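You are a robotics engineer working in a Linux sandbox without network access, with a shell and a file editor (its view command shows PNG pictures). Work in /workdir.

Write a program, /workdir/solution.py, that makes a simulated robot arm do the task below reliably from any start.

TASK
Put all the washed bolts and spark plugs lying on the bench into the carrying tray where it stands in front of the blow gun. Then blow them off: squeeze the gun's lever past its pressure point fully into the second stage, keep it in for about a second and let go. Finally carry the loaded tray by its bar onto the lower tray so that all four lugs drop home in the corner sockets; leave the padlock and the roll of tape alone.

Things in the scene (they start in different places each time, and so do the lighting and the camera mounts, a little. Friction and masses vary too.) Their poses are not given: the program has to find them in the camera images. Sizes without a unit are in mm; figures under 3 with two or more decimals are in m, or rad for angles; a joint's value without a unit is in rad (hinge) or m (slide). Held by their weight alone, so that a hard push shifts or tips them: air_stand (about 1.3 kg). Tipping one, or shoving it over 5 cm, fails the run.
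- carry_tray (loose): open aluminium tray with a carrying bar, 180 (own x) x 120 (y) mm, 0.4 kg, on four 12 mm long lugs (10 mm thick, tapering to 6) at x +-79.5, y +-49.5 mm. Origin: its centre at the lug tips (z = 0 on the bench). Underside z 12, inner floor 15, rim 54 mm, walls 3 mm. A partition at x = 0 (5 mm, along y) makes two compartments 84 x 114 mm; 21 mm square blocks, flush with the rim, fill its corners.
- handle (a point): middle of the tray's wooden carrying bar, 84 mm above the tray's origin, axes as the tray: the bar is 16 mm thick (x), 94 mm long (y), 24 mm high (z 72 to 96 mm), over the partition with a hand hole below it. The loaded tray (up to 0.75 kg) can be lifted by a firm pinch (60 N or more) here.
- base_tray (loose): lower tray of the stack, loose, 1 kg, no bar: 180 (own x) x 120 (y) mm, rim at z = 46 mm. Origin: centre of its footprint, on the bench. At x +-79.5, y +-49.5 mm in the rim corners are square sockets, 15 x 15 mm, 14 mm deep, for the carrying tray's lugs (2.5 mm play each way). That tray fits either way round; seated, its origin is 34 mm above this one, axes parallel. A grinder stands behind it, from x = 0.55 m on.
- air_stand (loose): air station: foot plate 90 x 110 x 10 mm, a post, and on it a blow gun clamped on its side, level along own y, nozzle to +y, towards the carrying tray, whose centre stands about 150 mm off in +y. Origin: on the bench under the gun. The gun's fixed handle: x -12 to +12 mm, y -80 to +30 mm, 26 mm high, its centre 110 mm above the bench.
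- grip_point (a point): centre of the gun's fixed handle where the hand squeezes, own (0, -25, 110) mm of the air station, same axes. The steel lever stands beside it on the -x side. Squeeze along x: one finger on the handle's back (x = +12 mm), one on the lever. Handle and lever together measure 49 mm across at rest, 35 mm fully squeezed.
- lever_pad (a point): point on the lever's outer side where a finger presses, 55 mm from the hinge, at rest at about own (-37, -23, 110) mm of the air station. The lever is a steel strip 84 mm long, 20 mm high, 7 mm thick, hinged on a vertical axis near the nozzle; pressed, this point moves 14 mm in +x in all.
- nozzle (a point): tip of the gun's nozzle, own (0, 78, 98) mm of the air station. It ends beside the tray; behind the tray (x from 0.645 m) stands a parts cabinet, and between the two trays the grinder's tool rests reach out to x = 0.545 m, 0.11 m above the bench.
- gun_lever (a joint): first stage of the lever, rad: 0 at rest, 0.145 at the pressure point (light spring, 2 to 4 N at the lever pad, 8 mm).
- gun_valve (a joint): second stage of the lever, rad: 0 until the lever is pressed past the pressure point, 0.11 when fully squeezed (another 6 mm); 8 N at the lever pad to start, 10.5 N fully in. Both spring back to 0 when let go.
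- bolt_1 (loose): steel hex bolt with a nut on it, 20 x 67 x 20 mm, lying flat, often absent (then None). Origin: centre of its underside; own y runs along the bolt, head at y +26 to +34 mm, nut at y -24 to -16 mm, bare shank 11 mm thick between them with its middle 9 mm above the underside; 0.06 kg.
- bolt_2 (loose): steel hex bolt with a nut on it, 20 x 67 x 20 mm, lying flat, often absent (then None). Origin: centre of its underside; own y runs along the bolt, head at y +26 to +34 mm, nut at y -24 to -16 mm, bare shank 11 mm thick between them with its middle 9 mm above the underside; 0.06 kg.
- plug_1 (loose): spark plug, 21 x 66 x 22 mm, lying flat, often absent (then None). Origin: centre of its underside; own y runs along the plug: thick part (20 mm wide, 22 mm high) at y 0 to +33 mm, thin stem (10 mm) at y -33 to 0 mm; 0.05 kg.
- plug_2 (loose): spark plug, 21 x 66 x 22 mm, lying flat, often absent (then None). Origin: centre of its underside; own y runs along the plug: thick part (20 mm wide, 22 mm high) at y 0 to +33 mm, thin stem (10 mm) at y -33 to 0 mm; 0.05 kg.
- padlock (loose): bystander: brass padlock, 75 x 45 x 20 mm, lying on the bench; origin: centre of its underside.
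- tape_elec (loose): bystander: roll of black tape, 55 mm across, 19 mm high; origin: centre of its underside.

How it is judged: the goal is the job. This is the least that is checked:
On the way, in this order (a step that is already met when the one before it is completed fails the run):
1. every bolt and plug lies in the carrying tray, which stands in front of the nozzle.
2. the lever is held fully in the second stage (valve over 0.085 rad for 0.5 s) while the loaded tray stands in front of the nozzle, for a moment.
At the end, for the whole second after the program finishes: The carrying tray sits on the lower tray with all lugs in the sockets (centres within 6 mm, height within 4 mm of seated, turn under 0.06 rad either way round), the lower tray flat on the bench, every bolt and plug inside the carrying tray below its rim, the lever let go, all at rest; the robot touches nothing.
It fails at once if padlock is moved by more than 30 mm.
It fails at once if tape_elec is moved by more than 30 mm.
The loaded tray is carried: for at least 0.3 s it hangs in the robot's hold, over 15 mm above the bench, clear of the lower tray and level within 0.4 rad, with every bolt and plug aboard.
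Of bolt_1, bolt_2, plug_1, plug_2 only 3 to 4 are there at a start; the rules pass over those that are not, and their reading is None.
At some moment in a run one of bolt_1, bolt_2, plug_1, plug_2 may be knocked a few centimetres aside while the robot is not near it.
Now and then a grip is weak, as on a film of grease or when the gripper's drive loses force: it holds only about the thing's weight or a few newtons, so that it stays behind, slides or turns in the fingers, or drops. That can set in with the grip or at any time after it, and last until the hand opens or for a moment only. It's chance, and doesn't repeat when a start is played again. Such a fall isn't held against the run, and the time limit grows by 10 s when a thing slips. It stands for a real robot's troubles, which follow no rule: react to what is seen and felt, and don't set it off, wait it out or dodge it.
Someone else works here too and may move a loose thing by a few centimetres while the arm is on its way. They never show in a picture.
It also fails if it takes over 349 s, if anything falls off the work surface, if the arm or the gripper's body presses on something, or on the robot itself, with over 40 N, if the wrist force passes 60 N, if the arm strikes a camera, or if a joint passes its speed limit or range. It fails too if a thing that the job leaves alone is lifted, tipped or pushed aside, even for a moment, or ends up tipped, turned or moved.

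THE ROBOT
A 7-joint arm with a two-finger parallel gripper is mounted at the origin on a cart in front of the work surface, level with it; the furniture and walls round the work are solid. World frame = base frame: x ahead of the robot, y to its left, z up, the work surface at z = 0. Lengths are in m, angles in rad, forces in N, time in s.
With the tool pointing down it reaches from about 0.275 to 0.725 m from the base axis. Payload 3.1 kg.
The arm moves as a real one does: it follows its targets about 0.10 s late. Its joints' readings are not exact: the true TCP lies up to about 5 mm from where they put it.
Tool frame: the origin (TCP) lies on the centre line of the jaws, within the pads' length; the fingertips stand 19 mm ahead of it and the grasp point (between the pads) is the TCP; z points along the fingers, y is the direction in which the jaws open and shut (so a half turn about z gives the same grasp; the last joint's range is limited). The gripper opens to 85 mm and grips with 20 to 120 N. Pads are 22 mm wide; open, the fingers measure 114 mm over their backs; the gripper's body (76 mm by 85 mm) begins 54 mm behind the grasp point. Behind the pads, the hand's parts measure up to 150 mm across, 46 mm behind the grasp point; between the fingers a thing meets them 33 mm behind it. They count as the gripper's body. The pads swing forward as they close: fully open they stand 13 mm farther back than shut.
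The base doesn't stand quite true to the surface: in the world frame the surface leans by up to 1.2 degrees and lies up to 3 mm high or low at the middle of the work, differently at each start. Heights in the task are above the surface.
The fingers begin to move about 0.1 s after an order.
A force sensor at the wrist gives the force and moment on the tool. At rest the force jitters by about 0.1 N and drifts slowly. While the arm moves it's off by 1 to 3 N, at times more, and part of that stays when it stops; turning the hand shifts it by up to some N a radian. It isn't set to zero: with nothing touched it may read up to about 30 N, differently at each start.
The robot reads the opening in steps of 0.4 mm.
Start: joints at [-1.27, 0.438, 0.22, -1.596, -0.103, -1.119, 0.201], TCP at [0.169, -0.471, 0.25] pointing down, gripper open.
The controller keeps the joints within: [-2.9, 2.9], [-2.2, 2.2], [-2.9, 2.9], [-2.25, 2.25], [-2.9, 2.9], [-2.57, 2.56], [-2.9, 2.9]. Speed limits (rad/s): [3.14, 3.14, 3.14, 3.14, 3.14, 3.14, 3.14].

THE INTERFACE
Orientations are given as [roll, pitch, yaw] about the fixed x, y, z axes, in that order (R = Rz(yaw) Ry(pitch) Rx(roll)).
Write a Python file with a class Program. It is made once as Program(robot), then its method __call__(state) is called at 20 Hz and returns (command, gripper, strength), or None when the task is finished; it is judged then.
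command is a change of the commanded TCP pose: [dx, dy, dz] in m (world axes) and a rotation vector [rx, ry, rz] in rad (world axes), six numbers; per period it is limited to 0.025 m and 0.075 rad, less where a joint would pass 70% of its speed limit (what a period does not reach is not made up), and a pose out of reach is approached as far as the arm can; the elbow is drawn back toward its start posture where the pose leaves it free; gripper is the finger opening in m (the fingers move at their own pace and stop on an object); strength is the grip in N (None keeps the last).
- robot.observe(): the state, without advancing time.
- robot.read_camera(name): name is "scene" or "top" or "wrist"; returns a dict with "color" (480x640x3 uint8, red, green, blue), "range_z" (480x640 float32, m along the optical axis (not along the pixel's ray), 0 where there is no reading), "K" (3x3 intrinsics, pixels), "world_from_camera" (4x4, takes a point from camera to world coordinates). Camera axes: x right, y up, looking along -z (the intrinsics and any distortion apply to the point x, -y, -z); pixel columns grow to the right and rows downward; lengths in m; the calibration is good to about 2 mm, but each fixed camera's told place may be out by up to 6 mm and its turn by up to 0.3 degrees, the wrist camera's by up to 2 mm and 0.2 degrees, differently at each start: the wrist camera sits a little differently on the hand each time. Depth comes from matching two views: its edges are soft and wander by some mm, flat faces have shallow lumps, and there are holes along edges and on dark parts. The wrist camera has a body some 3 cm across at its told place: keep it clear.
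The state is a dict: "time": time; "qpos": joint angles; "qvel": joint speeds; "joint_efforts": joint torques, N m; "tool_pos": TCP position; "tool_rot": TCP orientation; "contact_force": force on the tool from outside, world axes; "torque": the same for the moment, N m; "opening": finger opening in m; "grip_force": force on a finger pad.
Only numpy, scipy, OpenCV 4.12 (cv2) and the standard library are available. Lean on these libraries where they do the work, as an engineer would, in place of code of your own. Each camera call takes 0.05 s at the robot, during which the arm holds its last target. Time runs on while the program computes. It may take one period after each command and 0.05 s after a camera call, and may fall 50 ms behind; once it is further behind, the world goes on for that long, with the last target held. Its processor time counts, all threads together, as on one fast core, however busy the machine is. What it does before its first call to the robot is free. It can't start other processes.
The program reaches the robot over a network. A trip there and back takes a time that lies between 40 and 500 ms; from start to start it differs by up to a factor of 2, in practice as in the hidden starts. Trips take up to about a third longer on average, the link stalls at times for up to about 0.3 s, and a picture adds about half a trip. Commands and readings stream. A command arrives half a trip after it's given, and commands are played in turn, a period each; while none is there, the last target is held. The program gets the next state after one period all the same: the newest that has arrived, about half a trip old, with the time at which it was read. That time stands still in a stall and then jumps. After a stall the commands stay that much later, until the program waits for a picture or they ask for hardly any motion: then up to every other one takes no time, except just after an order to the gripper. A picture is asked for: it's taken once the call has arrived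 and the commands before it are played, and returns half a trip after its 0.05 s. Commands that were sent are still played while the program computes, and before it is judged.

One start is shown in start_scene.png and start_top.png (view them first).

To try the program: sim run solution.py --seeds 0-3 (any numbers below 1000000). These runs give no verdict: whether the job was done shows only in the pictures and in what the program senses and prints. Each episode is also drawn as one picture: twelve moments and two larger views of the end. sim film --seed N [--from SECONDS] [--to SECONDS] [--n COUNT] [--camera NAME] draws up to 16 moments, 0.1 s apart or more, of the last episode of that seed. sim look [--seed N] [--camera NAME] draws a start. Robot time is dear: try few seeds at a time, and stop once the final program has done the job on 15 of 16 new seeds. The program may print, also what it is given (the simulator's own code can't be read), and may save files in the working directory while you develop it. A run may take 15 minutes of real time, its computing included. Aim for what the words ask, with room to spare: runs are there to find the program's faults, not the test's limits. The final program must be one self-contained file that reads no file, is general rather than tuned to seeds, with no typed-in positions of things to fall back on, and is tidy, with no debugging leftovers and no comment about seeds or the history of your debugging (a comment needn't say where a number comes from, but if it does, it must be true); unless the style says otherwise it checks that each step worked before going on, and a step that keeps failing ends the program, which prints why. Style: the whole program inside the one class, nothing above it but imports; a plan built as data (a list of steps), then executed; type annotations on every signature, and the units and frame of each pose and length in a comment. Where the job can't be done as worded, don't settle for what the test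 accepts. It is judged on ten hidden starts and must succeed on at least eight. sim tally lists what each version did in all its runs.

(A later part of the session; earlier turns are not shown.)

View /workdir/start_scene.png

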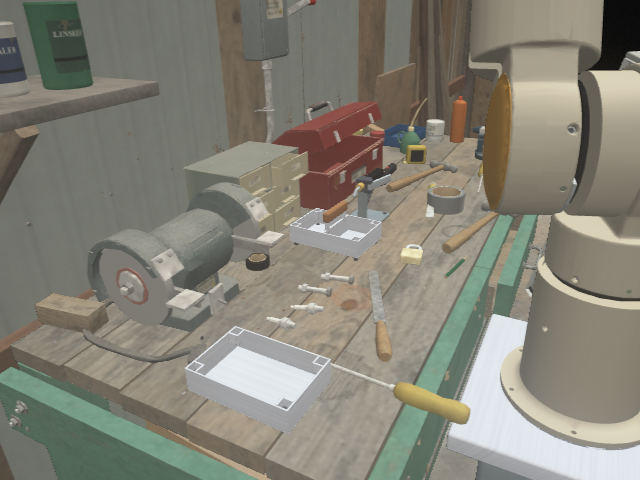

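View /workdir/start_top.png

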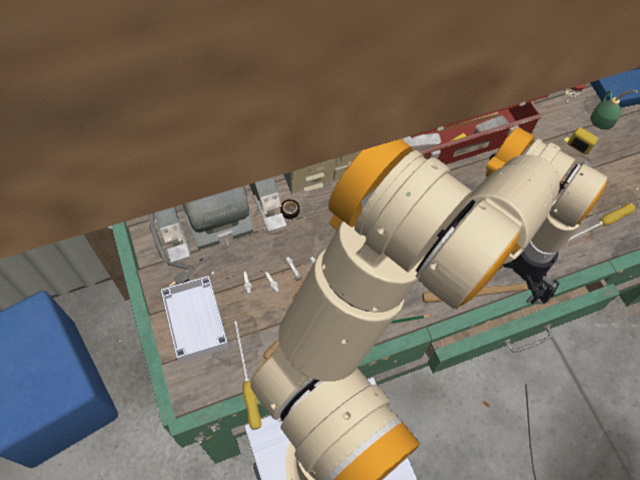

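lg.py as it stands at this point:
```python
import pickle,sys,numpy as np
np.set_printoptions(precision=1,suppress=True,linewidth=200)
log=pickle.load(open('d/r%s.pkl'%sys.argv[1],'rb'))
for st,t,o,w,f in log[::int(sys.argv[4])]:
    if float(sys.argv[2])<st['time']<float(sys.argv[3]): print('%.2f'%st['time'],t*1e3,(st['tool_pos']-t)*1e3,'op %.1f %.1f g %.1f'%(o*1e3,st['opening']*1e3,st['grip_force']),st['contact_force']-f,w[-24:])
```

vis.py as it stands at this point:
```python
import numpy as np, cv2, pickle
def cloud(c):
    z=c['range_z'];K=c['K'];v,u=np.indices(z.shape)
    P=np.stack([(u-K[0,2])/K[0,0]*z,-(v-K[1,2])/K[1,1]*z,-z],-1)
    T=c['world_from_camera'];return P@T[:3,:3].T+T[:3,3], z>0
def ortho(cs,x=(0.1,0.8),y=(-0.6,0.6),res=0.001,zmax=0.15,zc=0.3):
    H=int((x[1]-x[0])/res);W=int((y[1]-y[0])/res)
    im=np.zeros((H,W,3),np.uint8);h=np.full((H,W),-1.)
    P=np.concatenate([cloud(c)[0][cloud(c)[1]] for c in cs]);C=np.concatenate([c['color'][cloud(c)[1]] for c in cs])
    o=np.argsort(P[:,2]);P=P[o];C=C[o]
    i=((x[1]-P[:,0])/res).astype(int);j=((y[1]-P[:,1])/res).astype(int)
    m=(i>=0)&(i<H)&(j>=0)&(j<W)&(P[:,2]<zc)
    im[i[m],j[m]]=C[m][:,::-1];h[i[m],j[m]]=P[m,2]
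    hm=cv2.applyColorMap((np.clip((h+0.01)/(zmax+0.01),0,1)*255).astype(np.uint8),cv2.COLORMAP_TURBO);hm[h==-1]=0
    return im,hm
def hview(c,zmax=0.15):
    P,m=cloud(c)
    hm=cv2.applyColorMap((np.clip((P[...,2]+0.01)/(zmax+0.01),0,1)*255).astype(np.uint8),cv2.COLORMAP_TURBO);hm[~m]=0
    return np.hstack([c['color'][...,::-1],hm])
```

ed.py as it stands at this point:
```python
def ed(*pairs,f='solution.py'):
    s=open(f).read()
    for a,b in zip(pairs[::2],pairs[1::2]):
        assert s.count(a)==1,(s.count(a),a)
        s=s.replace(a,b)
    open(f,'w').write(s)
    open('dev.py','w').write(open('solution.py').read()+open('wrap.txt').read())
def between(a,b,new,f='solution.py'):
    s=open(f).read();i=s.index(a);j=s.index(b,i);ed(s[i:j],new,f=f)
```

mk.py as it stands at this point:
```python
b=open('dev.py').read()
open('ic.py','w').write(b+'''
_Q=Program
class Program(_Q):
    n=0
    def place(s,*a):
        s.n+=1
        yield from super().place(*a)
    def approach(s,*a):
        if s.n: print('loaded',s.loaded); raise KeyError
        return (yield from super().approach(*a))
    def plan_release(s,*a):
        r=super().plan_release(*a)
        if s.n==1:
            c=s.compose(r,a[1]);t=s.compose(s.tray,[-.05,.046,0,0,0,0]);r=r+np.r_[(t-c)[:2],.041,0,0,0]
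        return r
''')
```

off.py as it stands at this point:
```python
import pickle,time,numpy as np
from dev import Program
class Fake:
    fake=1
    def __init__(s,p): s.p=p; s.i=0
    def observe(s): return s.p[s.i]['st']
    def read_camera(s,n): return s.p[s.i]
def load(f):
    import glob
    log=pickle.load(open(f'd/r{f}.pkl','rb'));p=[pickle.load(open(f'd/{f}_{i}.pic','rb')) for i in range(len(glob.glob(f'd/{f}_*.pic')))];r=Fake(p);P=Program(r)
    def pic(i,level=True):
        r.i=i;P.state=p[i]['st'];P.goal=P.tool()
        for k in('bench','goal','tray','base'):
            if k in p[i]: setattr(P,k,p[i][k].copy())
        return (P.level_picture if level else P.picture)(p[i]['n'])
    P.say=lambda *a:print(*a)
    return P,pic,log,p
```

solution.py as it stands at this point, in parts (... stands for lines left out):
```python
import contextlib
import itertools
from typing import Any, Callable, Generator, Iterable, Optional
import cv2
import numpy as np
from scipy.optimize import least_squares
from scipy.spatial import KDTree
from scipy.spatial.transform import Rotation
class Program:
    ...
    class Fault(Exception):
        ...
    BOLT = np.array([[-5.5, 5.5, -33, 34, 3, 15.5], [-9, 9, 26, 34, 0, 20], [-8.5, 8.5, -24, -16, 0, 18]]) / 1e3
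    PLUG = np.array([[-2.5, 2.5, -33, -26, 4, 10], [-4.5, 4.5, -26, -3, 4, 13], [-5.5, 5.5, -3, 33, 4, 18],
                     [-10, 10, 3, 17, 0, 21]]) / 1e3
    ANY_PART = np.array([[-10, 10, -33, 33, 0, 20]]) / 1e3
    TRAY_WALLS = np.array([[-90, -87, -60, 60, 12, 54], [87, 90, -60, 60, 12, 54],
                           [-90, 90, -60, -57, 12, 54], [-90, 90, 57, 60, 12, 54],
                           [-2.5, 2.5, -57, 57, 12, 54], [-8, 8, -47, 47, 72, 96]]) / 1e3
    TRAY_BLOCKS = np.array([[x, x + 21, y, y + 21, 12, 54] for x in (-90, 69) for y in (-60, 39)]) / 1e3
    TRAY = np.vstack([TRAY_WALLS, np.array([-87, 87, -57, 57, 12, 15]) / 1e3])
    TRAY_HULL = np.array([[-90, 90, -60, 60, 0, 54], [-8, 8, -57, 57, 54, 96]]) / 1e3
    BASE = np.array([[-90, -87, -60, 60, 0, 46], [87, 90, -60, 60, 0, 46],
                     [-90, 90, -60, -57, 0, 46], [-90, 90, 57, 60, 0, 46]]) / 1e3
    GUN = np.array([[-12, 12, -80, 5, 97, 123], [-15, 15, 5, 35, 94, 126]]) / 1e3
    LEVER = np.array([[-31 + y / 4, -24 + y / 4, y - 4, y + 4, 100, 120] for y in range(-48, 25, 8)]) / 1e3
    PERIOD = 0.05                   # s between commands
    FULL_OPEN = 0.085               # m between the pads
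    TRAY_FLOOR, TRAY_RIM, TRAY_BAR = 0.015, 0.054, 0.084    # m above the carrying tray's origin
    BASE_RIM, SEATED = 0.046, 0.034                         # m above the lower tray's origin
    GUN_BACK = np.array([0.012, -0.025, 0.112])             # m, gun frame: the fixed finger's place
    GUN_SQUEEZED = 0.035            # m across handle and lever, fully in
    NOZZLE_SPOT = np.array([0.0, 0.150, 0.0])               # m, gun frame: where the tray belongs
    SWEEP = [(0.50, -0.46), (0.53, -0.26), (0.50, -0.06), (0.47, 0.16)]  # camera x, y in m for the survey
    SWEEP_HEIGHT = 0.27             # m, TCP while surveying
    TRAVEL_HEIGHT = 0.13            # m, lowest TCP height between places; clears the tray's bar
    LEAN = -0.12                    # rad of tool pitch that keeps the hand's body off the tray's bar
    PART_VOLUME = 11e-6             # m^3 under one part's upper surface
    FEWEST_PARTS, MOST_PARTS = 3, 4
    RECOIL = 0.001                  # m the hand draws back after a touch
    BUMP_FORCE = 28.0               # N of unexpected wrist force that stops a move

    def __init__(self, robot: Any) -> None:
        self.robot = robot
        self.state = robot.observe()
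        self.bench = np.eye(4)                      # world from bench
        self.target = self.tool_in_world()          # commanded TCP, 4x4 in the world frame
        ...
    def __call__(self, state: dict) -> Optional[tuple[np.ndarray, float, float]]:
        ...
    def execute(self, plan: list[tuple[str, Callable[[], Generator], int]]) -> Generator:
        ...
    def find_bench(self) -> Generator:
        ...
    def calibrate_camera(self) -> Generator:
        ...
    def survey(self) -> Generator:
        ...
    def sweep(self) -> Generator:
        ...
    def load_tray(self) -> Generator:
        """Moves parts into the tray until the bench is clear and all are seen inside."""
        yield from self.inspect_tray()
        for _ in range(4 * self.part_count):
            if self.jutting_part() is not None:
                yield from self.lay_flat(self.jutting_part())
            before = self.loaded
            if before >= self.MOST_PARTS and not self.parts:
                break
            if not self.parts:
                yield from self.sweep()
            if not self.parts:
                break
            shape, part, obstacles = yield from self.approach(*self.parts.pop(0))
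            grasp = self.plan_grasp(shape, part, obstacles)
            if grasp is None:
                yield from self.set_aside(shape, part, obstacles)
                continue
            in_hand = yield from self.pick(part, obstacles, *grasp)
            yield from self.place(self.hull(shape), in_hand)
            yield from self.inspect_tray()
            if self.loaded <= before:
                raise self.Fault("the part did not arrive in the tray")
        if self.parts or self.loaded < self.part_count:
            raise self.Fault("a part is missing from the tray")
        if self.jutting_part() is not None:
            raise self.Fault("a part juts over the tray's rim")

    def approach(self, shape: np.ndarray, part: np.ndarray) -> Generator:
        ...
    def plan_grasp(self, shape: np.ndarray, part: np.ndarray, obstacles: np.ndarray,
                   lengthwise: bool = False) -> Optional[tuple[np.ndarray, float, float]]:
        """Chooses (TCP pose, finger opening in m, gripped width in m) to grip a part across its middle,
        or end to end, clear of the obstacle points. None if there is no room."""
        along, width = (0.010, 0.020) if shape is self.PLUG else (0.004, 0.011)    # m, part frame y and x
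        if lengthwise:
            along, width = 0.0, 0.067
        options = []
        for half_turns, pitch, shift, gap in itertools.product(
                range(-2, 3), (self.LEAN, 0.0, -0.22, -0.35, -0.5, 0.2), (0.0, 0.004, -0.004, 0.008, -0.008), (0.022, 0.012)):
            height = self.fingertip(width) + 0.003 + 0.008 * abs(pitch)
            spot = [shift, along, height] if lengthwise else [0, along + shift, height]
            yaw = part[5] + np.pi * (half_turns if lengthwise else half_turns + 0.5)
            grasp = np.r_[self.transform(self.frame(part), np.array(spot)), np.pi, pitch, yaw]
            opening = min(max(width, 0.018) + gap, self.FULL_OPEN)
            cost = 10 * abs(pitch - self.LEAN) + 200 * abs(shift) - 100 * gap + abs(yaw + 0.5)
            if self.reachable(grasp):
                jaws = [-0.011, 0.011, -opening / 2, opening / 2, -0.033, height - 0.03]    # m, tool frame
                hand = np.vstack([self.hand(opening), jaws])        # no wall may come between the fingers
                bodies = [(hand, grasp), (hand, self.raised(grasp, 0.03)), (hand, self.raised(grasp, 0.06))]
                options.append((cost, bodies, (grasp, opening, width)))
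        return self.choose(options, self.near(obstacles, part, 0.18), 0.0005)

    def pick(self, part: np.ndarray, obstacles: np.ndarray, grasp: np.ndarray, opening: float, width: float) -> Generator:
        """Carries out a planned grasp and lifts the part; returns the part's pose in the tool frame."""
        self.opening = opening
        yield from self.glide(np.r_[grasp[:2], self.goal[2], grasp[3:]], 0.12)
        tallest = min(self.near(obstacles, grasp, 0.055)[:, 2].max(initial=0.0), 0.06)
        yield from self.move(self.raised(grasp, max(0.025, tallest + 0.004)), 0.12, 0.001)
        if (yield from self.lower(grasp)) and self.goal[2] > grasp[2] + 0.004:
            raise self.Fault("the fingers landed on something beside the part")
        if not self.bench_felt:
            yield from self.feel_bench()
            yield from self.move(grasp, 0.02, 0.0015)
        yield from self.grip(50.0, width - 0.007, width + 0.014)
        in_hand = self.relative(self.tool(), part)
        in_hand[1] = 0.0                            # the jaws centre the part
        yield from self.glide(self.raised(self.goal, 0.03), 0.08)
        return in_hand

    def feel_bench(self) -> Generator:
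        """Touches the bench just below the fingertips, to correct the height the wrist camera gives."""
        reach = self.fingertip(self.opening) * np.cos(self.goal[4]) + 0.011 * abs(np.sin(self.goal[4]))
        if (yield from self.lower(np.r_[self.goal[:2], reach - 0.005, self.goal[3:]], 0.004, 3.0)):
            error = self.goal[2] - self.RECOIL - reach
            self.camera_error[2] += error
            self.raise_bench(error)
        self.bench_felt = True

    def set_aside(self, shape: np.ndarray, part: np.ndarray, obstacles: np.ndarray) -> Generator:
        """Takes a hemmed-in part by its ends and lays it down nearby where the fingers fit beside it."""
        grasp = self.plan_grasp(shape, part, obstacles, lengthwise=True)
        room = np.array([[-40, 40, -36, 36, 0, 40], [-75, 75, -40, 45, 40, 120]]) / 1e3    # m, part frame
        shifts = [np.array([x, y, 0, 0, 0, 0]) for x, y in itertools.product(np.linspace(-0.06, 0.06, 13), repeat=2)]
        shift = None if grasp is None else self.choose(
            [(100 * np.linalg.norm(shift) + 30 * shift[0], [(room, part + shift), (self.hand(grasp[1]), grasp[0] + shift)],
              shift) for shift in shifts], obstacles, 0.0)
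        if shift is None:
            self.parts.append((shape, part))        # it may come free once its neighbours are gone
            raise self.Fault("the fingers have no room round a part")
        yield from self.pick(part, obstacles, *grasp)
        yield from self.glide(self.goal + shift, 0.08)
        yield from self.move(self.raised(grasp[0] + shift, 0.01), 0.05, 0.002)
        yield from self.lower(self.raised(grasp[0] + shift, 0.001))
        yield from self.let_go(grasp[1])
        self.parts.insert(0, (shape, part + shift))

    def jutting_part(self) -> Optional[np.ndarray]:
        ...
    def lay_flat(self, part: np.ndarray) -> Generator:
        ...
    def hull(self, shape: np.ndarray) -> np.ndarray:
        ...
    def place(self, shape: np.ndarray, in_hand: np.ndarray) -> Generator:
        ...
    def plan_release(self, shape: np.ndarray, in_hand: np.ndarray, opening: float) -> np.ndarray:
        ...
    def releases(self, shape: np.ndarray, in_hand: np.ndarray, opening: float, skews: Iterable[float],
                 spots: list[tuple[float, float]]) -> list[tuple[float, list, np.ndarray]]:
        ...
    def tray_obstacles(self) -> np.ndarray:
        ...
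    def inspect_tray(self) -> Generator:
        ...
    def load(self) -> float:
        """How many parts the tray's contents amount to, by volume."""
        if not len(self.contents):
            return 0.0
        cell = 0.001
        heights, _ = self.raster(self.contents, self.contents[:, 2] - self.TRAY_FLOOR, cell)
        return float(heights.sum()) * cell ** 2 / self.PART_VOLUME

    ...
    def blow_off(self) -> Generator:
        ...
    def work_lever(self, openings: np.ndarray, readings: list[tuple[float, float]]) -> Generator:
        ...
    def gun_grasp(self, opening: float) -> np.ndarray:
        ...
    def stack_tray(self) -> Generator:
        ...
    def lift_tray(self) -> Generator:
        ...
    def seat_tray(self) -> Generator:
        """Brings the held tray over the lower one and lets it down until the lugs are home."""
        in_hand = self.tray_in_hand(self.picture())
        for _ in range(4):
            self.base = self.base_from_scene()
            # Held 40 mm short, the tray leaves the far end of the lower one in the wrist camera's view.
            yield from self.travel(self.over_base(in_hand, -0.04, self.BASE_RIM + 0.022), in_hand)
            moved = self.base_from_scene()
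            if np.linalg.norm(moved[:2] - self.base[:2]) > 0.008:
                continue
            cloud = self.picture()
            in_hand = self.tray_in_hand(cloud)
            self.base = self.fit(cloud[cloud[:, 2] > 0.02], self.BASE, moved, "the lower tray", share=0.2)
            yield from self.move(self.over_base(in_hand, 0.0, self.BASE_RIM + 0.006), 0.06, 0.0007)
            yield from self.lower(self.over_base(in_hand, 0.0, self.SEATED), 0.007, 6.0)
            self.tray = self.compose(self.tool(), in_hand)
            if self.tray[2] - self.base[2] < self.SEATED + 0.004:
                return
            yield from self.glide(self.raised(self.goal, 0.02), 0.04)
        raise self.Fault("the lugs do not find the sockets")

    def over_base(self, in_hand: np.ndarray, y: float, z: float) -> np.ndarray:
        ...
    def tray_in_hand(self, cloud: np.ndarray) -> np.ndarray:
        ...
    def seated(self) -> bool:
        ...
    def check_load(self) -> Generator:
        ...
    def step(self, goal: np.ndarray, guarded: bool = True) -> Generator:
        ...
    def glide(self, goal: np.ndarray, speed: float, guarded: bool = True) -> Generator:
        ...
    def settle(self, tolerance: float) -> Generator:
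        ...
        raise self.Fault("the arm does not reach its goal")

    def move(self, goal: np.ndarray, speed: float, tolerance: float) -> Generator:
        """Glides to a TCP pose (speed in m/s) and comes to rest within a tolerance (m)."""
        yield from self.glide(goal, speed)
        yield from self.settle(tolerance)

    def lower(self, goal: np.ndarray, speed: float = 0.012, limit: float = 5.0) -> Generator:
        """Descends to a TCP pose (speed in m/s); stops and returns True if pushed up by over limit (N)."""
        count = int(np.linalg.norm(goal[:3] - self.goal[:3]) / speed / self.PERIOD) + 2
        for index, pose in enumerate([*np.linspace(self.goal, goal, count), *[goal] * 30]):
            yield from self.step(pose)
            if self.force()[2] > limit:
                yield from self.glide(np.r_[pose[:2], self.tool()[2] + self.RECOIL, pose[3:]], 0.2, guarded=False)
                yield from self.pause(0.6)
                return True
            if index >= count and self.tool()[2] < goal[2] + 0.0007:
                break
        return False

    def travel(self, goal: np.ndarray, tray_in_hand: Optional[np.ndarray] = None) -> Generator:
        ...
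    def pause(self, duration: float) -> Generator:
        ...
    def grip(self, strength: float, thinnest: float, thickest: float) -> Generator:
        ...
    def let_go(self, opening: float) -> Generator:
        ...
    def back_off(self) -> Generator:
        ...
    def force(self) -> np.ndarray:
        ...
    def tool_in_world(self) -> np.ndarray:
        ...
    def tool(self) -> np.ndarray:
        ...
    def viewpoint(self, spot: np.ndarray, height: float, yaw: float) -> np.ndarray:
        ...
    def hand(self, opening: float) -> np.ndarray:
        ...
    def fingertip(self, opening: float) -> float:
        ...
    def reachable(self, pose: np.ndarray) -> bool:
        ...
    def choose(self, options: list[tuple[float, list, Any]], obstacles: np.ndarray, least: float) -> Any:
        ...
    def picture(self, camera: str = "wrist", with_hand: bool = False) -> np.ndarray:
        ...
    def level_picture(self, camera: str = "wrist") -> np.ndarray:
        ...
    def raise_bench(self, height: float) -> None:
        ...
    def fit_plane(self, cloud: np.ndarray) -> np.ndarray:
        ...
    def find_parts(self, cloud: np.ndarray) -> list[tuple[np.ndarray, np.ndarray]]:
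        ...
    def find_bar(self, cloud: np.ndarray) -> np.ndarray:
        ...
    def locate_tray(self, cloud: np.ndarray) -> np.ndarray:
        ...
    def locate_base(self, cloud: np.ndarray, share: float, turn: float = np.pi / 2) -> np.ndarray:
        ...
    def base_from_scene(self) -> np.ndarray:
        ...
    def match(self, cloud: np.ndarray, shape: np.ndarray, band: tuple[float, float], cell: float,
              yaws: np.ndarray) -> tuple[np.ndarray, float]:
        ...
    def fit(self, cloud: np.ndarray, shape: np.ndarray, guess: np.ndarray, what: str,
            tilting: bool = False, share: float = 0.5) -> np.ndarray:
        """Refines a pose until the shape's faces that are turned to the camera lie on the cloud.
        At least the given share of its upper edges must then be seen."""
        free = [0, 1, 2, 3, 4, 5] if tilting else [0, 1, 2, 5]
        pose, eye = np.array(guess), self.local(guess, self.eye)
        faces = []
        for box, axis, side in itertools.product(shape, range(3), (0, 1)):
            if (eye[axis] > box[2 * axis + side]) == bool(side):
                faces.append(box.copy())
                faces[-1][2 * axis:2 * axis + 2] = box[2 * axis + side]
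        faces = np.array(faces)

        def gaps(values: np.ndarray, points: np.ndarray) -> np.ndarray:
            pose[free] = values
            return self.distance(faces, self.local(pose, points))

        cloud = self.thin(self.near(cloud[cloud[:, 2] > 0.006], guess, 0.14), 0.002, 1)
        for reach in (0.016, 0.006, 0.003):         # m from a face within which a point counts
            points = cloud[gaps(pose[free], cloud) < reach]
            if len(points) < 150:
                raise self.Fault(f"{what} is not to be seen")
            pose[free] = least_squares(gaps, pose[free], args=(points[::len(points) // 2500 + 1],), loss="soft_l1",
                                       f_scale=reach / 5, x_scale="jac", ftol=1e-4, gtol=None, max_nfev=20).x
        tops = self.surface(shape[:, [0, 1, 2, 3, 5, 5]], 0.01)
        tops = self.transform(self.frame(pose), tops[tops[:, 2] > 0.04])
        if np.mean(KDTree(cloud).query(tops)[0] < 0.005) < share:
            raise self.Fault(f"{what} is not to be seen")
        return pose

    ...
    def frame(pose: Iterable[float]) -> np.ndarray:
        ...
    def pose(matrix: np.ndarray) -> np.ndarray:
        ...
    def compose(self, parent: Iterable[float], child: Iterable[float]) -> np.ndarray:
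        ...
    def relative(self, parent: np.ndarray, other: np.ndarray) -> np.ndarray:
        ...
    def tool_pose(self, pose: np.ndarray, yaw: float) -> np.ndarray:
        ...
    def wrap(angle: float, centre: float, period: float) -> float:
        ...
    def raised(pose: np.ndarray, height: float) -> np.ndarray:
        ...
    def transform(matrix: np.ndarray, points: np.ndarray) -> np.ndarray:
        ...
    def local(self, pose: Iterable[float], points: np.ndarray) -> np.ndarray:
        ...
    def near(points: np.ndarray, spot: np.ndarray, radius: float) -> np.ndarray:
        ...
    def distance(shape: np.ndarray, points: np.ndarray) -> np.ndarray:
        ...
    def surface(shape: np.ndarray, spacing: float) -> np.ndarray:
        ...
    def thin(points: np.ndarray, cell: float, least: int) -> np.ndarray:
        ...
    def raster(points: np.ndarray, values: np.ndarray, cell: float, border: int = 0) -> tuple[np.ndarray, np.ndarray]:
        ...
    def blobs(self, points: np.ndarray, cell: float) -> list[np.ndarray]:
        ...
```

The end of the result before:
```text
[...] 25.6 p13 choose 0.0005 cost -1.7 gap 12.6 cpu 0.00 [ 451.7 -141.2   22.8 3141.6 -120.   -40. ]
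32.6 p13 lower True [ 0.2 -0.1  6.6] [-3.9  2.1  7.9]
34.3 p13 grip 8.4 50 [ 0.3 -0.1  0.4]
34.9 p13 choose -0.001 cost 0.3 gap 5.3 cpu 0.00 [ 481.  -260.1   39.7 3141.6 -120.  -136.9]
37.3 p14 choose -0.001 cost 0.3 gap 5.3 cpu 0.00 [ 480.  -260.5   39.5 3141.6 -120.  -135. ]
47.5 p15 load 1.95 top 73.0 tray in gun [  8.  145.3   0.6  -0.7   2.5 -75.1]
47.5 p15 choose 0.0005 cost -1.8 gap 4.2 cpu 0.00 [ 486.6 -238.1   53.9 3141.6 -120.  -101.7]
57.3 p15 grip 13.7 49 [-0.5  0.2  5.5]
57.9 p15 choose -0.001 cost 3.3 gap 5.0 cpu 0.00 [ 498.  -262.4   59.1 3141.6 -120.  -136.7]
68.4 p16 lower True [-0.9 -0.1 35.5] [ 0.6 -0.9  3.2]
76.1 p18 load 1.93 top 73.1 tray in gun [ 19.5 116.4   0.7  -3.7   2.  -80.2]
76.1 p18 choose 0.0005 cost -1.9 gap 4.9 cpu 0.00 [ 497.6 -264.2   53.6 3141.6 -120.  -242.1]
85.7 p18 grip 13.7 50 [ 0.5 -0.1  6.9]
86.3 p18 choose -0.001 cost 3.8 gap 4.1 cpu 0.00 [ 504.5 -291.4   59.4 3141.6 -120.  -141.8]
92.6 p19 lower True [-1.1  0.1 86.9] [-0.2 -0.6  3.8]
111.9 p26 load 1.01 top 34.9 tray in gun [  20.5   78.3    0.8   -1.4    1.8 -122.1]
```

```bash
cd /workdir; python3 lg.py 24042 39.8 43 2; python3 lg.py 33142 34.6 37.2 2; python3 -c "
from vis import *
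cv2.imwrite('a.png',hview(pickle.load(open('d/19391_15.pic','rb')),.1))"
```

View /workdir/a.png

```text
39.81 [ 463.8 -109.4   12.7] [ 0.5 -0.   2.1] op 85.0 84.9 g 0.0 [-0.5  0.5 -0.1] h/feel_bench/lower/lower
39.91 [ 463.8 -109.4   12.3] [0.  0.2 1.7] op 85.0 84.9 g 0.0 [-0.1  0.5 -0.5] h/feel_bench/lower/lower
40.01 [ 463.8 -109.4   11.9] [-0.2 -0.1  1.6] op 85.0 84.9 g 0.0 [-0.3  0.4 -0.6] h/feel_bench/lower/lower
40.11 [ 463.8 -109.4   11.6] [-0.  -0.1  1.7] op 85.0 84.9 g 0.0 [-0.2  0.3 -0.3] h/feel_bench/lower/lower
40.21 [ 463.8 -109.4   11.2] [ 0.  -0.1  1.7] op 85.0 84.9 g 0.0 [-0.3  0.5 -0.3] h/feel_bench/lower/lower
40.31 [ 463.8 -109.4   10.8] [ 0.  -0.   1.7] op 85.0 84.9 g 0.0 [-0.2  0.4 -0.1] h/feel_bench/lower/lower
40.41 [ 463.8 -109.4   10.4] [ 0.  -0.   1.7] op 85.0 84.9 g 0.0 [-0.3  0.4 -0.3] h/feel_bench/lower/lower
40.51 [ 463.8 -109.4   10. ] [ 0.1 -0.   1.8] op 85.0 84.9 g 0.0 [-0.4  0.3 -0.5] h/feel_bench/lower/lower
40.61 [ 463.8 -109.4    9.6] [0.1 0.  1.8] op 85.0 84.9 g 0.0 [-0.2  0.3 -0.3] h/feel_bench/lower/lower
40.71 [ 463.8 -109.4    9.2] [ 0.1 -0.   1.8] op 85.0 84.9 g 0.0 [-0.2  0.2 -0.2] h/feel_bench/lower/lower
40.81 [ 463.8 -109.4    8.8] [ 0.1 -0.   1.8] op 85.0 84.9 g 0.0 [-0.3  0.2 -0.4] h/feel_bench/lower/lower
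40.91 [ 463.8 -109.4    8.4] [ 0.1 -0.   1.8] op 85.0 84.9 g 0.0 [ 0.   0.4 -0.3] h/feel_bench/lower/lower
41.01 [ 463.8 -109.4    8. ] [ 0.1 -0.   1.8] op 85.0 84.9 g 1.3 [-0.6  0.8  2.2] h/feel_bench/lower/lower
41.11 [ 463.8 -109.4    8.9] [ 0.1 -0.1  0.7] op 85.0 84.9 g 3.9 [-1.7  2.2  7.6] _bench/lower/lower/glide
41.21 [ 463.8 -109.4   10.4] [ 0.1 -0.1 -0.9] op 85.0 84.9 g 6.7 [-2.9  3.5 13.1] _bench/lower/lower/glide
41.31 [ 463.8 -109.4   10.7] [ 0.1 -0.1 -1.3] op 85.0 84.9 g 9.5 [-4.1  4.9 18.7] _bench/lower/lower/pause
41.41 [ 463.8 -109.4   10.7] [ 0.1 -0.1 -1.4] op 85.0 84.9 g 12.3 [-5.1  6.3 24.2] _bench/lower/lower/pause
41.51 [ 463.8 -109.4   10.7] [ 0.1 -0.1 -1.4] op 85.0 84.9 g 12.6 [-4.9  5.9 25. ] _bench/lower/lower/pause
41.61 [ 463.8 -109.4   10.7] [ 0.1 -0.1 -1.4] op 85.0 84.9 g 13.2 [-5.   5.3 26.2] _bench/lower/lower/pause
41.71 [ 463.8 -109.4   10.7] [ 0.1 -0.1 -1.4] op 85.0 84.9 g 14.5 [-5.   6.2 28.7] _bench/lower/lower/pause
41.81 [ 463.8 -109.4   10.7] [ 0.2 -0.1 -1.5] op 85.0 84.9 g 15.4 [-5.2  6.7 30.7] _bench/lower/lower/pause
41.91 [ 463.8 -109.4   10.9] [ 0.2 -0.1 -1.6] op 85.0 84.9 g 16.0 [-5.2  7.1 31.8] et_aside/pick/move/glide
42.01 [ 463.8 -109.4   11.3] [ 0.1 -0.  -2.1] op 85.0 84.9 g 16.4 [-5.3  7.1 32.5] back_off/back_off/glide
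42.11 [ 463.9 -109.5   12.1] [ 0.  -0.  -2.9] op 85.0 84.9 g 16.8 [-5.3  7.4 33.4] back_off/back_off/glide
42.21 [ 463.9 -109.5   12.2] [-0.  0. -3.] op 85.0 84.9 g 17.1 [-5.4  7.4 34. ] back_off/back_off/pause
42.31 [ 463.9 -109.5   12.2] [ 0.   0.  -2.9] op 85.0 84.9 g 12.4 [-4.8  5.4 24.6] back_off/back_off/pause
42.41 [ 463.9 -109.5   12.2] [-0.   0.1 -2.8] op 85.0 84.9 g 8.0 [-2.9  3.3 15.9] back_off/back_off/pause
42.51 [ 463.9 -109.5   12.2] [-0.   0.  -2.7] op 85.0 84.9 g 7.7 [-2.9  3.2 15.1] back_off/back_off/pause
42.62 [ 463.9 -109.5   12.2] [-0.1  0.  -2.7] op 85.0 84.9 g 7.9 [-2.8  3.2 15.4] back_off/back_off/pause
42.71 [ 463.9 -109.5   12.2] [-0.   0.  -2.7] op 85.0 84.9 g 7.8 [-2.8  3.3 15.4] back_off/back_off/pause
42.81 [ 463.9 -109.5   12.2] [-0.   0.1 -2.7] op 85.0 84.9 g 7.8 [-2.7  3.2 15.5] back_off/back_off/let_go
42.91 [ 464.  -109.5   13. ] [-0.1  0.  -3.6] op 85.0 84.9 g 7.8 [-2.7  3.3 15.3] back_off/back_off/glide
34.62 [ 504.3 -126.5   18.5] [ 0.4 -0.1  1.6] op 42.0 42.1 g 0.0 [-0.5  0.1 -0.5] h/feel_bench/lower/lower
34.73 [ 504.3 -126.5   18.1] [ 0.1 -0.1  1.5] op 42.0 42.1 g 0.0 [-0.5  0.2 -0.9] h/feel_bench/lower/lower
34.83 [ 504.3 -126.5   17.7] [-0.2 -0.   1.3] op 42.0 42.1 g 0.0 [-0.3  0.  -0.4] h/feel_bench/lower/lower
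34.92 [ 504.3 -126.5   17.3] [ 0.1 -0.   1.4] op 42.0 42.1 g 0.0 [-0.2 -0.1 -0.4] h/feel_bench/lower/lower
35.02 [ 504.3 -126.5   16.9] [ 0.1 -0.   1.4] op 42.0 42.1 g 0.0 [-0.3 -0.  -0.6] h/feel_bench/lower/lower
35.12 [ 504.3 -126.5   16.5] [ 0.1 -0.   1.4] op 42.0 42.1 g 0.0 [-0.3  0.3 -0.4] h/feel_bench/lower/lower
35.23 [ 504.3 -126.5   16.1] [ 0.1 -0.   1.4] op 42.0 42.1 g 0.4 [-0.5  0.5  0.3] h/feel_bench/lower/lower
35.33 [ 504.3 -126.5   16.1] [ 0.1 -0.1  1.2] op 42.0 42.1 g 3.1 [-1.7  1.1  5.6] _bench/lower/lower/glide
35.42 [ 504.3 -126.5   17.5] [ 0.1 -0.1 -0.3] op 42.0 42.1 g 6.0 [-3.3  2.3 11.3] _bench/lower/lower/glide
35.52 [ 504.3 -126.5   18.3] [ 0.2 -0.1 -1.2] op 42.0 42.1 g 8.8 [-4.6  3.4 16.9] _bench/lower/lower/glide
35.62 [ 504.3 -126.5   18.3] [ 0.2 -0.1 -1.3] op 42.0 42.1 g 10.9 [-5.8  4.3 21.2] _bench/lower/lower/pause
35.73 [ 504.3 -126.5   18.3] [ 0.2 -0.1 -1.2] op 42.0 42.1 g 10.0 [-5.7  3.9 19.5] _bench/lower/lower/pause
35.82 [ 504.3 -126.5   18.3] [ 0.2 -0.1 -1.2] op 42.0 42.1 g 9.6 [-5.4  3.4 18.9] _bench/lower/lower/pause
35.92 [ 504.3 -126.5   18.3] [ 0.2 -0.1 -1.2] op 42.0 42.1 g 9.1 [-5.4  3.2 17.6] _bench/lower/lower/pause
36.02 [ 504.3 -126.5   18.3] [ 0.2 -0.1 -1.2] op 42.0 42.1 g 8.4 [-5.2  2.9 16.3] _bench/lower/lower/pause
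36.12 [ 504.3 -126.5   18.3] [ 0.2 -0.1 -1.2] op 42.0 42.1 g 7.8 [-5.2  2.6 15.1] _bench/lower/lower/pause
36.23 [ 504.3 -126.5   18.9] [ 0.2 -0.1 -1.8] op 42.0 42.1 g 7.2 [-5.2  2.6 13.9] oad_tray/pick/move/glide
36.33 [ 504.3 -126.5   20.3] [ 0.2 -0.1 -3.1] op 42.0 42.1 g 6.7 [-5.   2.3 12.8] oad_tray/pick/move/glide
36.42 [ 504.3 -126.5   21.6] [ 0.2 -0.1 -4.4] op 42.0 42.1 g 6.1 [-5.1  2.3 11.7] oad_tray/pick/move/glide
36.52 [ 504.3 -126.5   22.2] [ 0.2 -0.1 -5. ] op 42.0 42.1 g 5.7 [-4.9  2.1 10.8] oad_tray/pick/move/glide
36.62 [ 504.3 -126.5   22.2] [ 0.2 -0.1 -4.9] op 42.0 42.1 g 4.4 [-2.7  0.8  8.2] ad_tray/pick/move/settle
36.73 [ 504.3 -126.5   22.2] [ 0.1 -0.1 -4.7] op 42.0 42.1 g 1.2 [-0.1 -0.5  1.9] ad_tray/pick/move/settle
36.83 [ 504.3 -126.5   22.2] [-0.8  0.3 -3.9] op 42.0 42.1 g 0.0 [-0.6 -0.7 -1. ] ad_tray/pick/move/settle
36.92 [ 504.3 -126.5   22.2] [-0.4  0.  -2.3] op 42.0 42.1 g 0.0 [-0.3 -0.6 -0.9] ad_tray/pick/move/settle
37.02 [ 504.3 -126.5   22.2] [-0.2  0.1 -1.2] op 42.0 42.1 g 0.0 [-0.4 -0.2 -0.8] ad_tray/pick/move/settle
37.12 [ 504.3 -126.5   22.2] [-0.3 -0.  -0.7] op 0.0 42.1 g 0.0 [0. 0. 0.] load_tray/pick/grip/grip
```

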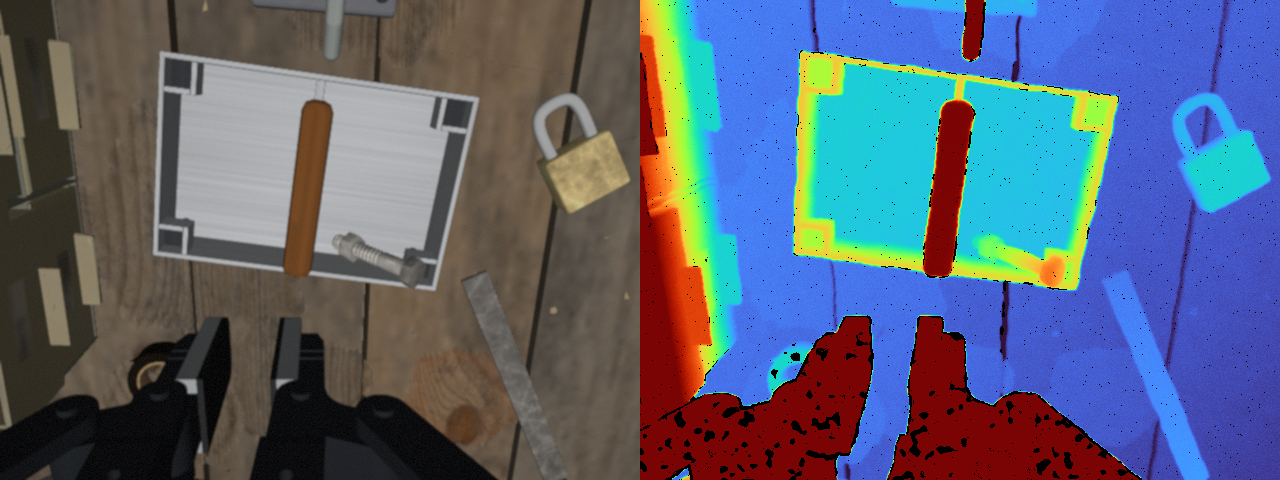

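```bash
cd /workdir; python3 - <<'E'
from ed import *
ed('''        if lengthwise:
            along, width = 0.0, 0.067
''','''        clutter = 0.03                              # m: nothing higher than this may come between the fingers
        if lengthwise:
            along, width = 0.0, 0.067
        elif shape is self.ANY_PART:                # it leans in the tray: take it by its high end
            along, width, clutter = 0.022, 0.013, 0.003
''',
'''            height = self.fingertip(width) + 0.003 + 0.008 * abs(pitch)
            spot = [shift, along, height] if lengthwise else [0, along + shift, height]
''','''            height = self.fingertip(width) + (0.005 if lengthwise else 0.003) + 0.008 * abs(pitch)
            spot = np.array([shift, along, 0.01] if lengthwise else [0, along + shift, 0.01])   # m, on the part's axis
''',
"grasp = np.r_[self.transform(self.frame(part), np.array(spot)), np.pi, pitch, yaw]","grasp = self.raised(np.r_[self.transform(self.frame(part), spot), np.pi, pitch, yaw], height - spot[2])",
"height - 0.03]    # m, tool frame","height - clutter]     # m, tool frame",
"jaws])        # no wall may come between the fingers","jaws])",
"        if not self.bench_felt:","        if not self.bench_felt and part[2] < 0.005:",
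"0.004, 3.0)):\n            error = self.goal[2] - self.RECOIL - reach","0.003, 2.5, recoil)):\n            error = self.goal[2] - recoil - reach",
"        reach = self.fingertip(","        recoil = 0.004                              # m\n        reach = self.fingertip(",
"    RECOIL = 0.001                  # m the hand draws back after a touch\n","",
"limit: float = 5.0)","limit: float = 4.0, recoil: float = 0.002)",
"speed: float = 0.012","speed: float = 0.011",
'''; stops and returns True if pushed up by over limit (N)."""''','''. If pushed up by over limit (N), it draws back
        to recoil (m) above the touch and returns True."""''',
"yield from self.glide(np.r_[pose[:2], self.tool()[2] + self.RECOIL, pose[3:]], 0.2, guarded=False)","yield from self.step(np.r_[pose[:2], self.tool()[2] + recoil, pose[3:]], guarded=False)",
"self.SEATED), 0.007, 6.0)","self.SEATED), 0.005, 6.0, 0.001)",
"share: float = 0.5","share: float = 0.35",
"self.contents[:, 2] - self.TRAY_FLOOR, cell)","np.minimum(self.contents[:, 2] - self.TRAY_FLOOR, 0.027), cell)",
"itertools.product(np.linspace(-0.06, 0.06, 13), repeat=2)]","itertools.product(np.linspace(-0.06, 0.04, 11), np.linspace(-0.12, 0.12, 25))]",
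"        shifts = [np.array([x, y, 0, 0, 0, 0]) for x, y in ","        shifts = [np.array([x, y, 0, 0, 0, 0])\n                  for x, y in ",
'''            self.parts.append((shape, part))        # it may come free once its neighbours are gone
            raise self.Fault("the fingers have no room round a part")
''','''            if not self.parts:
                raise self.Fault("the fingers have no room round a part")
            self.parts.append((shape, part))        # it may come free once its neighbours are gone
            return
''')
E
python3 mk.py; rm d/*.pic; sim run ic.py --seeds 12,13 | grep -v -e File -e '  \^' ; for f in $(ls -t d/r*.txt | head -2); do grep -E 'load|none|grip|choose|True' $f; done
```

```text
seed 12: ran (64.49 s, 5.09 s of it while the program computed)
  peaks (forces smoothed over 0.04 s; joint_speed as a share of its limit): {'wrist_N': 11.82, 'joint_speed': 0.35}; upsets: ['bolt_2 knocked at 14.7 s']
  printed:
    tag 19391
      0.6 s  find the bench: done
      8.8 s  calibrate the wrist camera: done
     18.8 s  survey the bench: done
    cam [0.2 0.7 1.8]
     47.5 s  load the tray: the fingers have no room round the part that juts out
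     50.2 s  load the tray: the fingers have no room round the part that juts out
     52.5 s  load the tray: the fingers have no room round the part that juts out
     54.6 s  load the tray: the fingers have no room round the part that juts out
     56.9 s  load the tray: the fingers have no room round the part that juts out
     59.2 s  load the tray: the fingers have no room round the part that juts out
     61.4 s  load the tray: the fingers have no room round the part that juts out
    Stopped: could not load the tray in 7 attempts.
seed 13: ran (81.06 s, 6.91 s of it while the program computed)
  peaks (forces smoothed over 0.04 s; joint_speed as a share of its limit): {'wrist_N': 12.24, 'joint_speed': 0.38}; upsets: ['bolt_1 was moved 32 mm at 9.1 s']
  printed:
    tag 24042
      0.6 s  find the bench: done
      3.6 s  calibrate the wrist camera: done
     16.2 s  survey the bench: done
    cam [-0.3  1.8  0.6]
     64.0 s  load the tray: the fingers have no room round the part that juts out
     67.1 s  load the tray: the fingers have no room round the part that juts out
     69.4 s  load the tray: the fingers have no room round the part that juts out
     71.4 s  load the tray: the fingers have no room round the part that juts out
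     73.8 s  load the tray: the fingers have no room round the part that juts out
     75.9 s  load the tray: the fingers have no room round the part that juts out
     78.0 s  load the tray: the fingers have no room round the part that juts out
    Stopped: could not load the tray in 7 attempts.
seed 12 drawn, picture: /workdir/pics/film_23_12.png
seed 13 drawn, picture: /workdir/pics/film_23_13.png
2 run
19.4 p9 load 0.00 top 31.8 tray in gun [  12.5  150.9    0.6   -3.7    2.7 -144.9]
19.4 p9 choose 0.0005 cost -1.7 gap 51.0 cpu 0.00 [ 442.7 -139.6   22.5 3141.6 -120.    -0. ]
22.4 p10 choose none 0.0005
22.4 p10 choose 0.0005 cost -1.2 gap 10.0 cpu 0.00 [  454.7  -139.3    17.4  3141.6  -120.  -1530.8]
22.4 p10 choose none 0.0005
22.4 p10 choose 0.0005 cost -1.2 gap 10.0 cpu 0.00 [  454.7  -139.3    17.4  3141.6  -120.  -1530.8]
22.4 p10 choose none 0.0
22.4 p10 choose 0.0005 cost -1.7 gap 27.2 cpu 0.00 [ 459.4 -109.5   22.8 3141.6 -120.   -40. ]
24.4 p11 choose none 0.0005
24.4 p11 choose 0.0005 cost -1.1 gap 5.1 cpu 0.00 [  463.3  -109.5    17.4  3141.6  -120.  -1610.8]
24.4 p11 choose none 0.0005
24.4 p11 choose 0.0005 cost -1.1 gap 5.1 cpu 0.00 [  463.3  -109.5    17.4  3141.6  -120.  -1610.8]
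24.4 p11 choose 0.0 cost 2.9 gap 9.5 cpu 0.01 [ 453.3  -79.5    0.     0.     0.  1530.8]
35.1 p11 lower True [-0.3  0.1  8.7] [-0.   0.4 -0.4]
36.5 p11 grip 65.6 55 [0.8 0.5 7.9]
40.2 p11 choose 0.0005 cost -1.7 gap 19.2 cpu 0.00 [ 449.3  -79.3   22.8 3141.6 -120.   -40. ]
44.6 p12 choose 0.0005 cost -1.7 gap 14.9 cpu 0.00 [ 449.2  -80.1   22.8 3141.6 -120.   -40. ]
44.6 p12 choose 0.0005 cost -1.7 gap 14.9 cpu 0.00 [ 449.2  -80.1   22.8 3141.6 -120.   -40. ]
50.6 p12 grip 8.8 50 [-0.8  0.2  3.2]
51.2 p12 choose -0.001 cost 0.3 gap 5.4 cpu 0.00 [ 488.7 -255.7   39.7 3141.6 -120.  -136.4]
53.7 p13 choose -0.001 cost 0.3 gap 5.4 cpu 0.00 [ 489.3 -255.7   39.4 3141.6 -120.  -138.5]
64.0 p14 load 1.38 top 72.8 tray in gun [  12.6  150.9    0.6   -3.     2.2 -145.7]
64.0 p14 choose none 0.0005
67.1 p15 load 1.37 top 73.1 tray in gun [  12.5  150.8    0.6   -3.1    2.4 -145.2]
67.1 p15 choose none 0.0005
69.4 p16 load 1.29 top 73.1 tray in gun [  12.5  150.8    0.6   -2.5    2.1 -143.6]
69.4 p16 choose none 0.0005
71.4 p17 load 1.34 top 72.9 tray in gun [  12.5  150.7    0.6   -6.6    2.6 -145.4]
71.4 p17 choose none 0.0005
73.8 p18 load 1.33 top 72.4 tray in gun [  12.5  150.7    0.5   -4.2    2.6 -142.4]
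73.8 p18 choose none 0.0005
75.9 p19 load 1.33 top 72.8 tray in gun [  12.4  150.6    0.6   -3.9    3.1 -142.7]
75.9 p19 choose none 0.0005
78.0 p20 load 1.36 top 73.0 tray in gun [  12.5  150.7    0.5   -3.9    1.8 -145. ]
78.0 p20 choose none 0.0005
21.9 p12 load 0.00 top 24.7 tray in gun [  18.8  141.4    0.6   -2.2    3.6 -145.6]
21.9 p12 choose 0.0005 cost -1.7 gap 56.4 cpu 0.00 [ 452.  -139.9   22.8 3141.6 -120.   -40. ]
25.7 p13 choose 0.0005 cost -1.7 gap 13.2 cpu 0.00 [ 451.9 -140.6   22.8 3141.6 -120.    -0. ]
25.7 p13 choose 0.0005 cost -1.7 gap 13.2 cpu 0.00 [ 451.9 -140.6   22.8 3141.6 -120.    -0. ]
32.9 p13 lower True [-0.   0.   9.9] [-0.3  0.1 -0.2]
34.2 p13 grip 8.4 50 [ 0.1 -0.1  0.2]
34.8 p13 choose -0.001 cost 0.3 gap 5.6 cpu 0.00 [ 481.1 -260.1   40.1 3141.6 -120.  -137.2]
37.1 p14 choose -0.001 cost 0.3 gap 5.6 cpu 0.00 [ 480.1 -260.6   39.8 3141.6 -120.  -134.1]
47.5 p15 load 1.35 top 73.3 tray in gun [  19.   141.2    0.6   -2.6    1.3 -143.3]
47.5 p15 choose none 0.0005
50.2 p16 load 1.35 top 72.6 tray in gun [  18.9  141.2    0.7   -3.4    2.6 -144.8]
50.2 p16 choose none 0.0005
52.5 p17 load 1.35 top 72.5 tray in gun [  18.8  141.2    0.7   -3.7    3.  -145.4]
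52.5 p17 choose none 0.0005
54.6 p18 load 1.35 top 72.5 tray in gun [  18.8  141.3    0.6   -2.1    2.1 -145. ]
54.6 p18 choose none 0.0005
56.9 p19 load 1.32 top 72.6 tray in gun [  18.8  141.2    0.7   -3.1    3.2 -145. ]
56.9 p19 choose none 0.0005
59.2 p20 load 1.37 top 73.1 tray in gun [  18.9  141.3    0.6   -1.7    2.  -143.8]
59.2 p20 choose none 0.0005
61.4 p21 load 1.39 top 72.9 tray in gun [  18.9  141.3    0.6   -2.3    2.  -145.6]
61.4 p21 choose none 0.0005
```

```bash
cd /workdir; cat > t5.py <<'E'
from off import *
for tag,i in (('19391',15),('24042',14),('24042',18)):
    P,pic,log,p=load(tag);c=pic(i);P.tray=P.locate_tray(c)
    P.travel=lambda g:iter(());P.level_picture=lambda:c
    list(P.inspect_tray());part=P.jutting_part();print('part',P.relative(P.tray,part)*1e3,P.transform(P.frame(P.relative(P.tray,part)),np.array([0,.03,.01]))*1e3)
    def pk(part,ob,g,*a): print(P.local(P.tray,g)*1e3,a,len(P.contents),P.contents.max(0,initial=-1)*1e3); ih=P.relative(g,part);P.plan_release(P.ANY_PART,ih,.028);raise P.Fault('ok')
    P.pick=pk
    try:list(P.lay_flat(part))
    except P.Fault as e:print(e,len(P.contents),P.contents.max(0,initial=-1)*1e3)
E
python3 t5.py
```

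```text
tag 15899
fit the carrying tray [ 525.5 -288.7    0.7   -0.     2.1 -135.9] d [ 0.   1.3 -0.   7.2  2.1 -2.8] share 0.85
fit the carrying tray [ 525.5 -288.7    0.7   -0.     2.1 -135.9] d [ 0.   1.3 -0.   7.2  2.1 -2.8] share 0.85
load 1.35 top 73.1 tray in gun [ 525.5 -288.7    0.7   -0.     2.1 -135.9]
part [ -58.    44.5   33.8  751.1    0.  1597.9] [-73.1  44.1  61.6]
choose none 0.0005
the fingers have no room round the part that juts out 11 [11.1 45.8 23.9]
tag 26339
fit the carrying tray [ 531.7 -283.9    0.6   -3.2    1.9 -136.2] d [  0.1   0.8   0.3   1.5   1.9 -11.2] share 0.85
fit the carrying tray [ 531.7 -283.9    0.6   -3.2    1.9 -136.2] d [  0.1   0.8   0.3   1.5   1.9 -11.2] share 0.85
load 1.37 top 72.8 tray in gun [ 531.7 -283.9    0.6   -3.2    1.9 -136.2]
part [ -59.1   43.1   33.7  758.3    0.  1587.7] [-74.   42.9  61.6]
choose none 0.0005
the fingers have no room round the part that juts out 4 [-11.1  45.   25.8]
tag 26339
fit the carrying tray [ 531.5 -284.     0.6   -5.4    2.5 -134.7] d [-0.1 -0.2  0.4 -2.7  2.5 -3. ] share 0.86
fit the carrying tray [ 531.5 -284.     0.6   -5.4    2.5 -134.7] d [-0.1 -0.2  0.4 -2.7  2.5 -3. ] share 0.86
load 1.35 top 72.4 tray in gun [ 531.5 -284.     0.6   -5.4    2.5 -134.7]
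part [ -59.1   43.1   33.8  762.3    0.  1585.4] [-73.9  42.9  61.7]
choose none 0.0005
the fingers have no room round the part that juts out 6 [-11.7  45.8  24.8]
```

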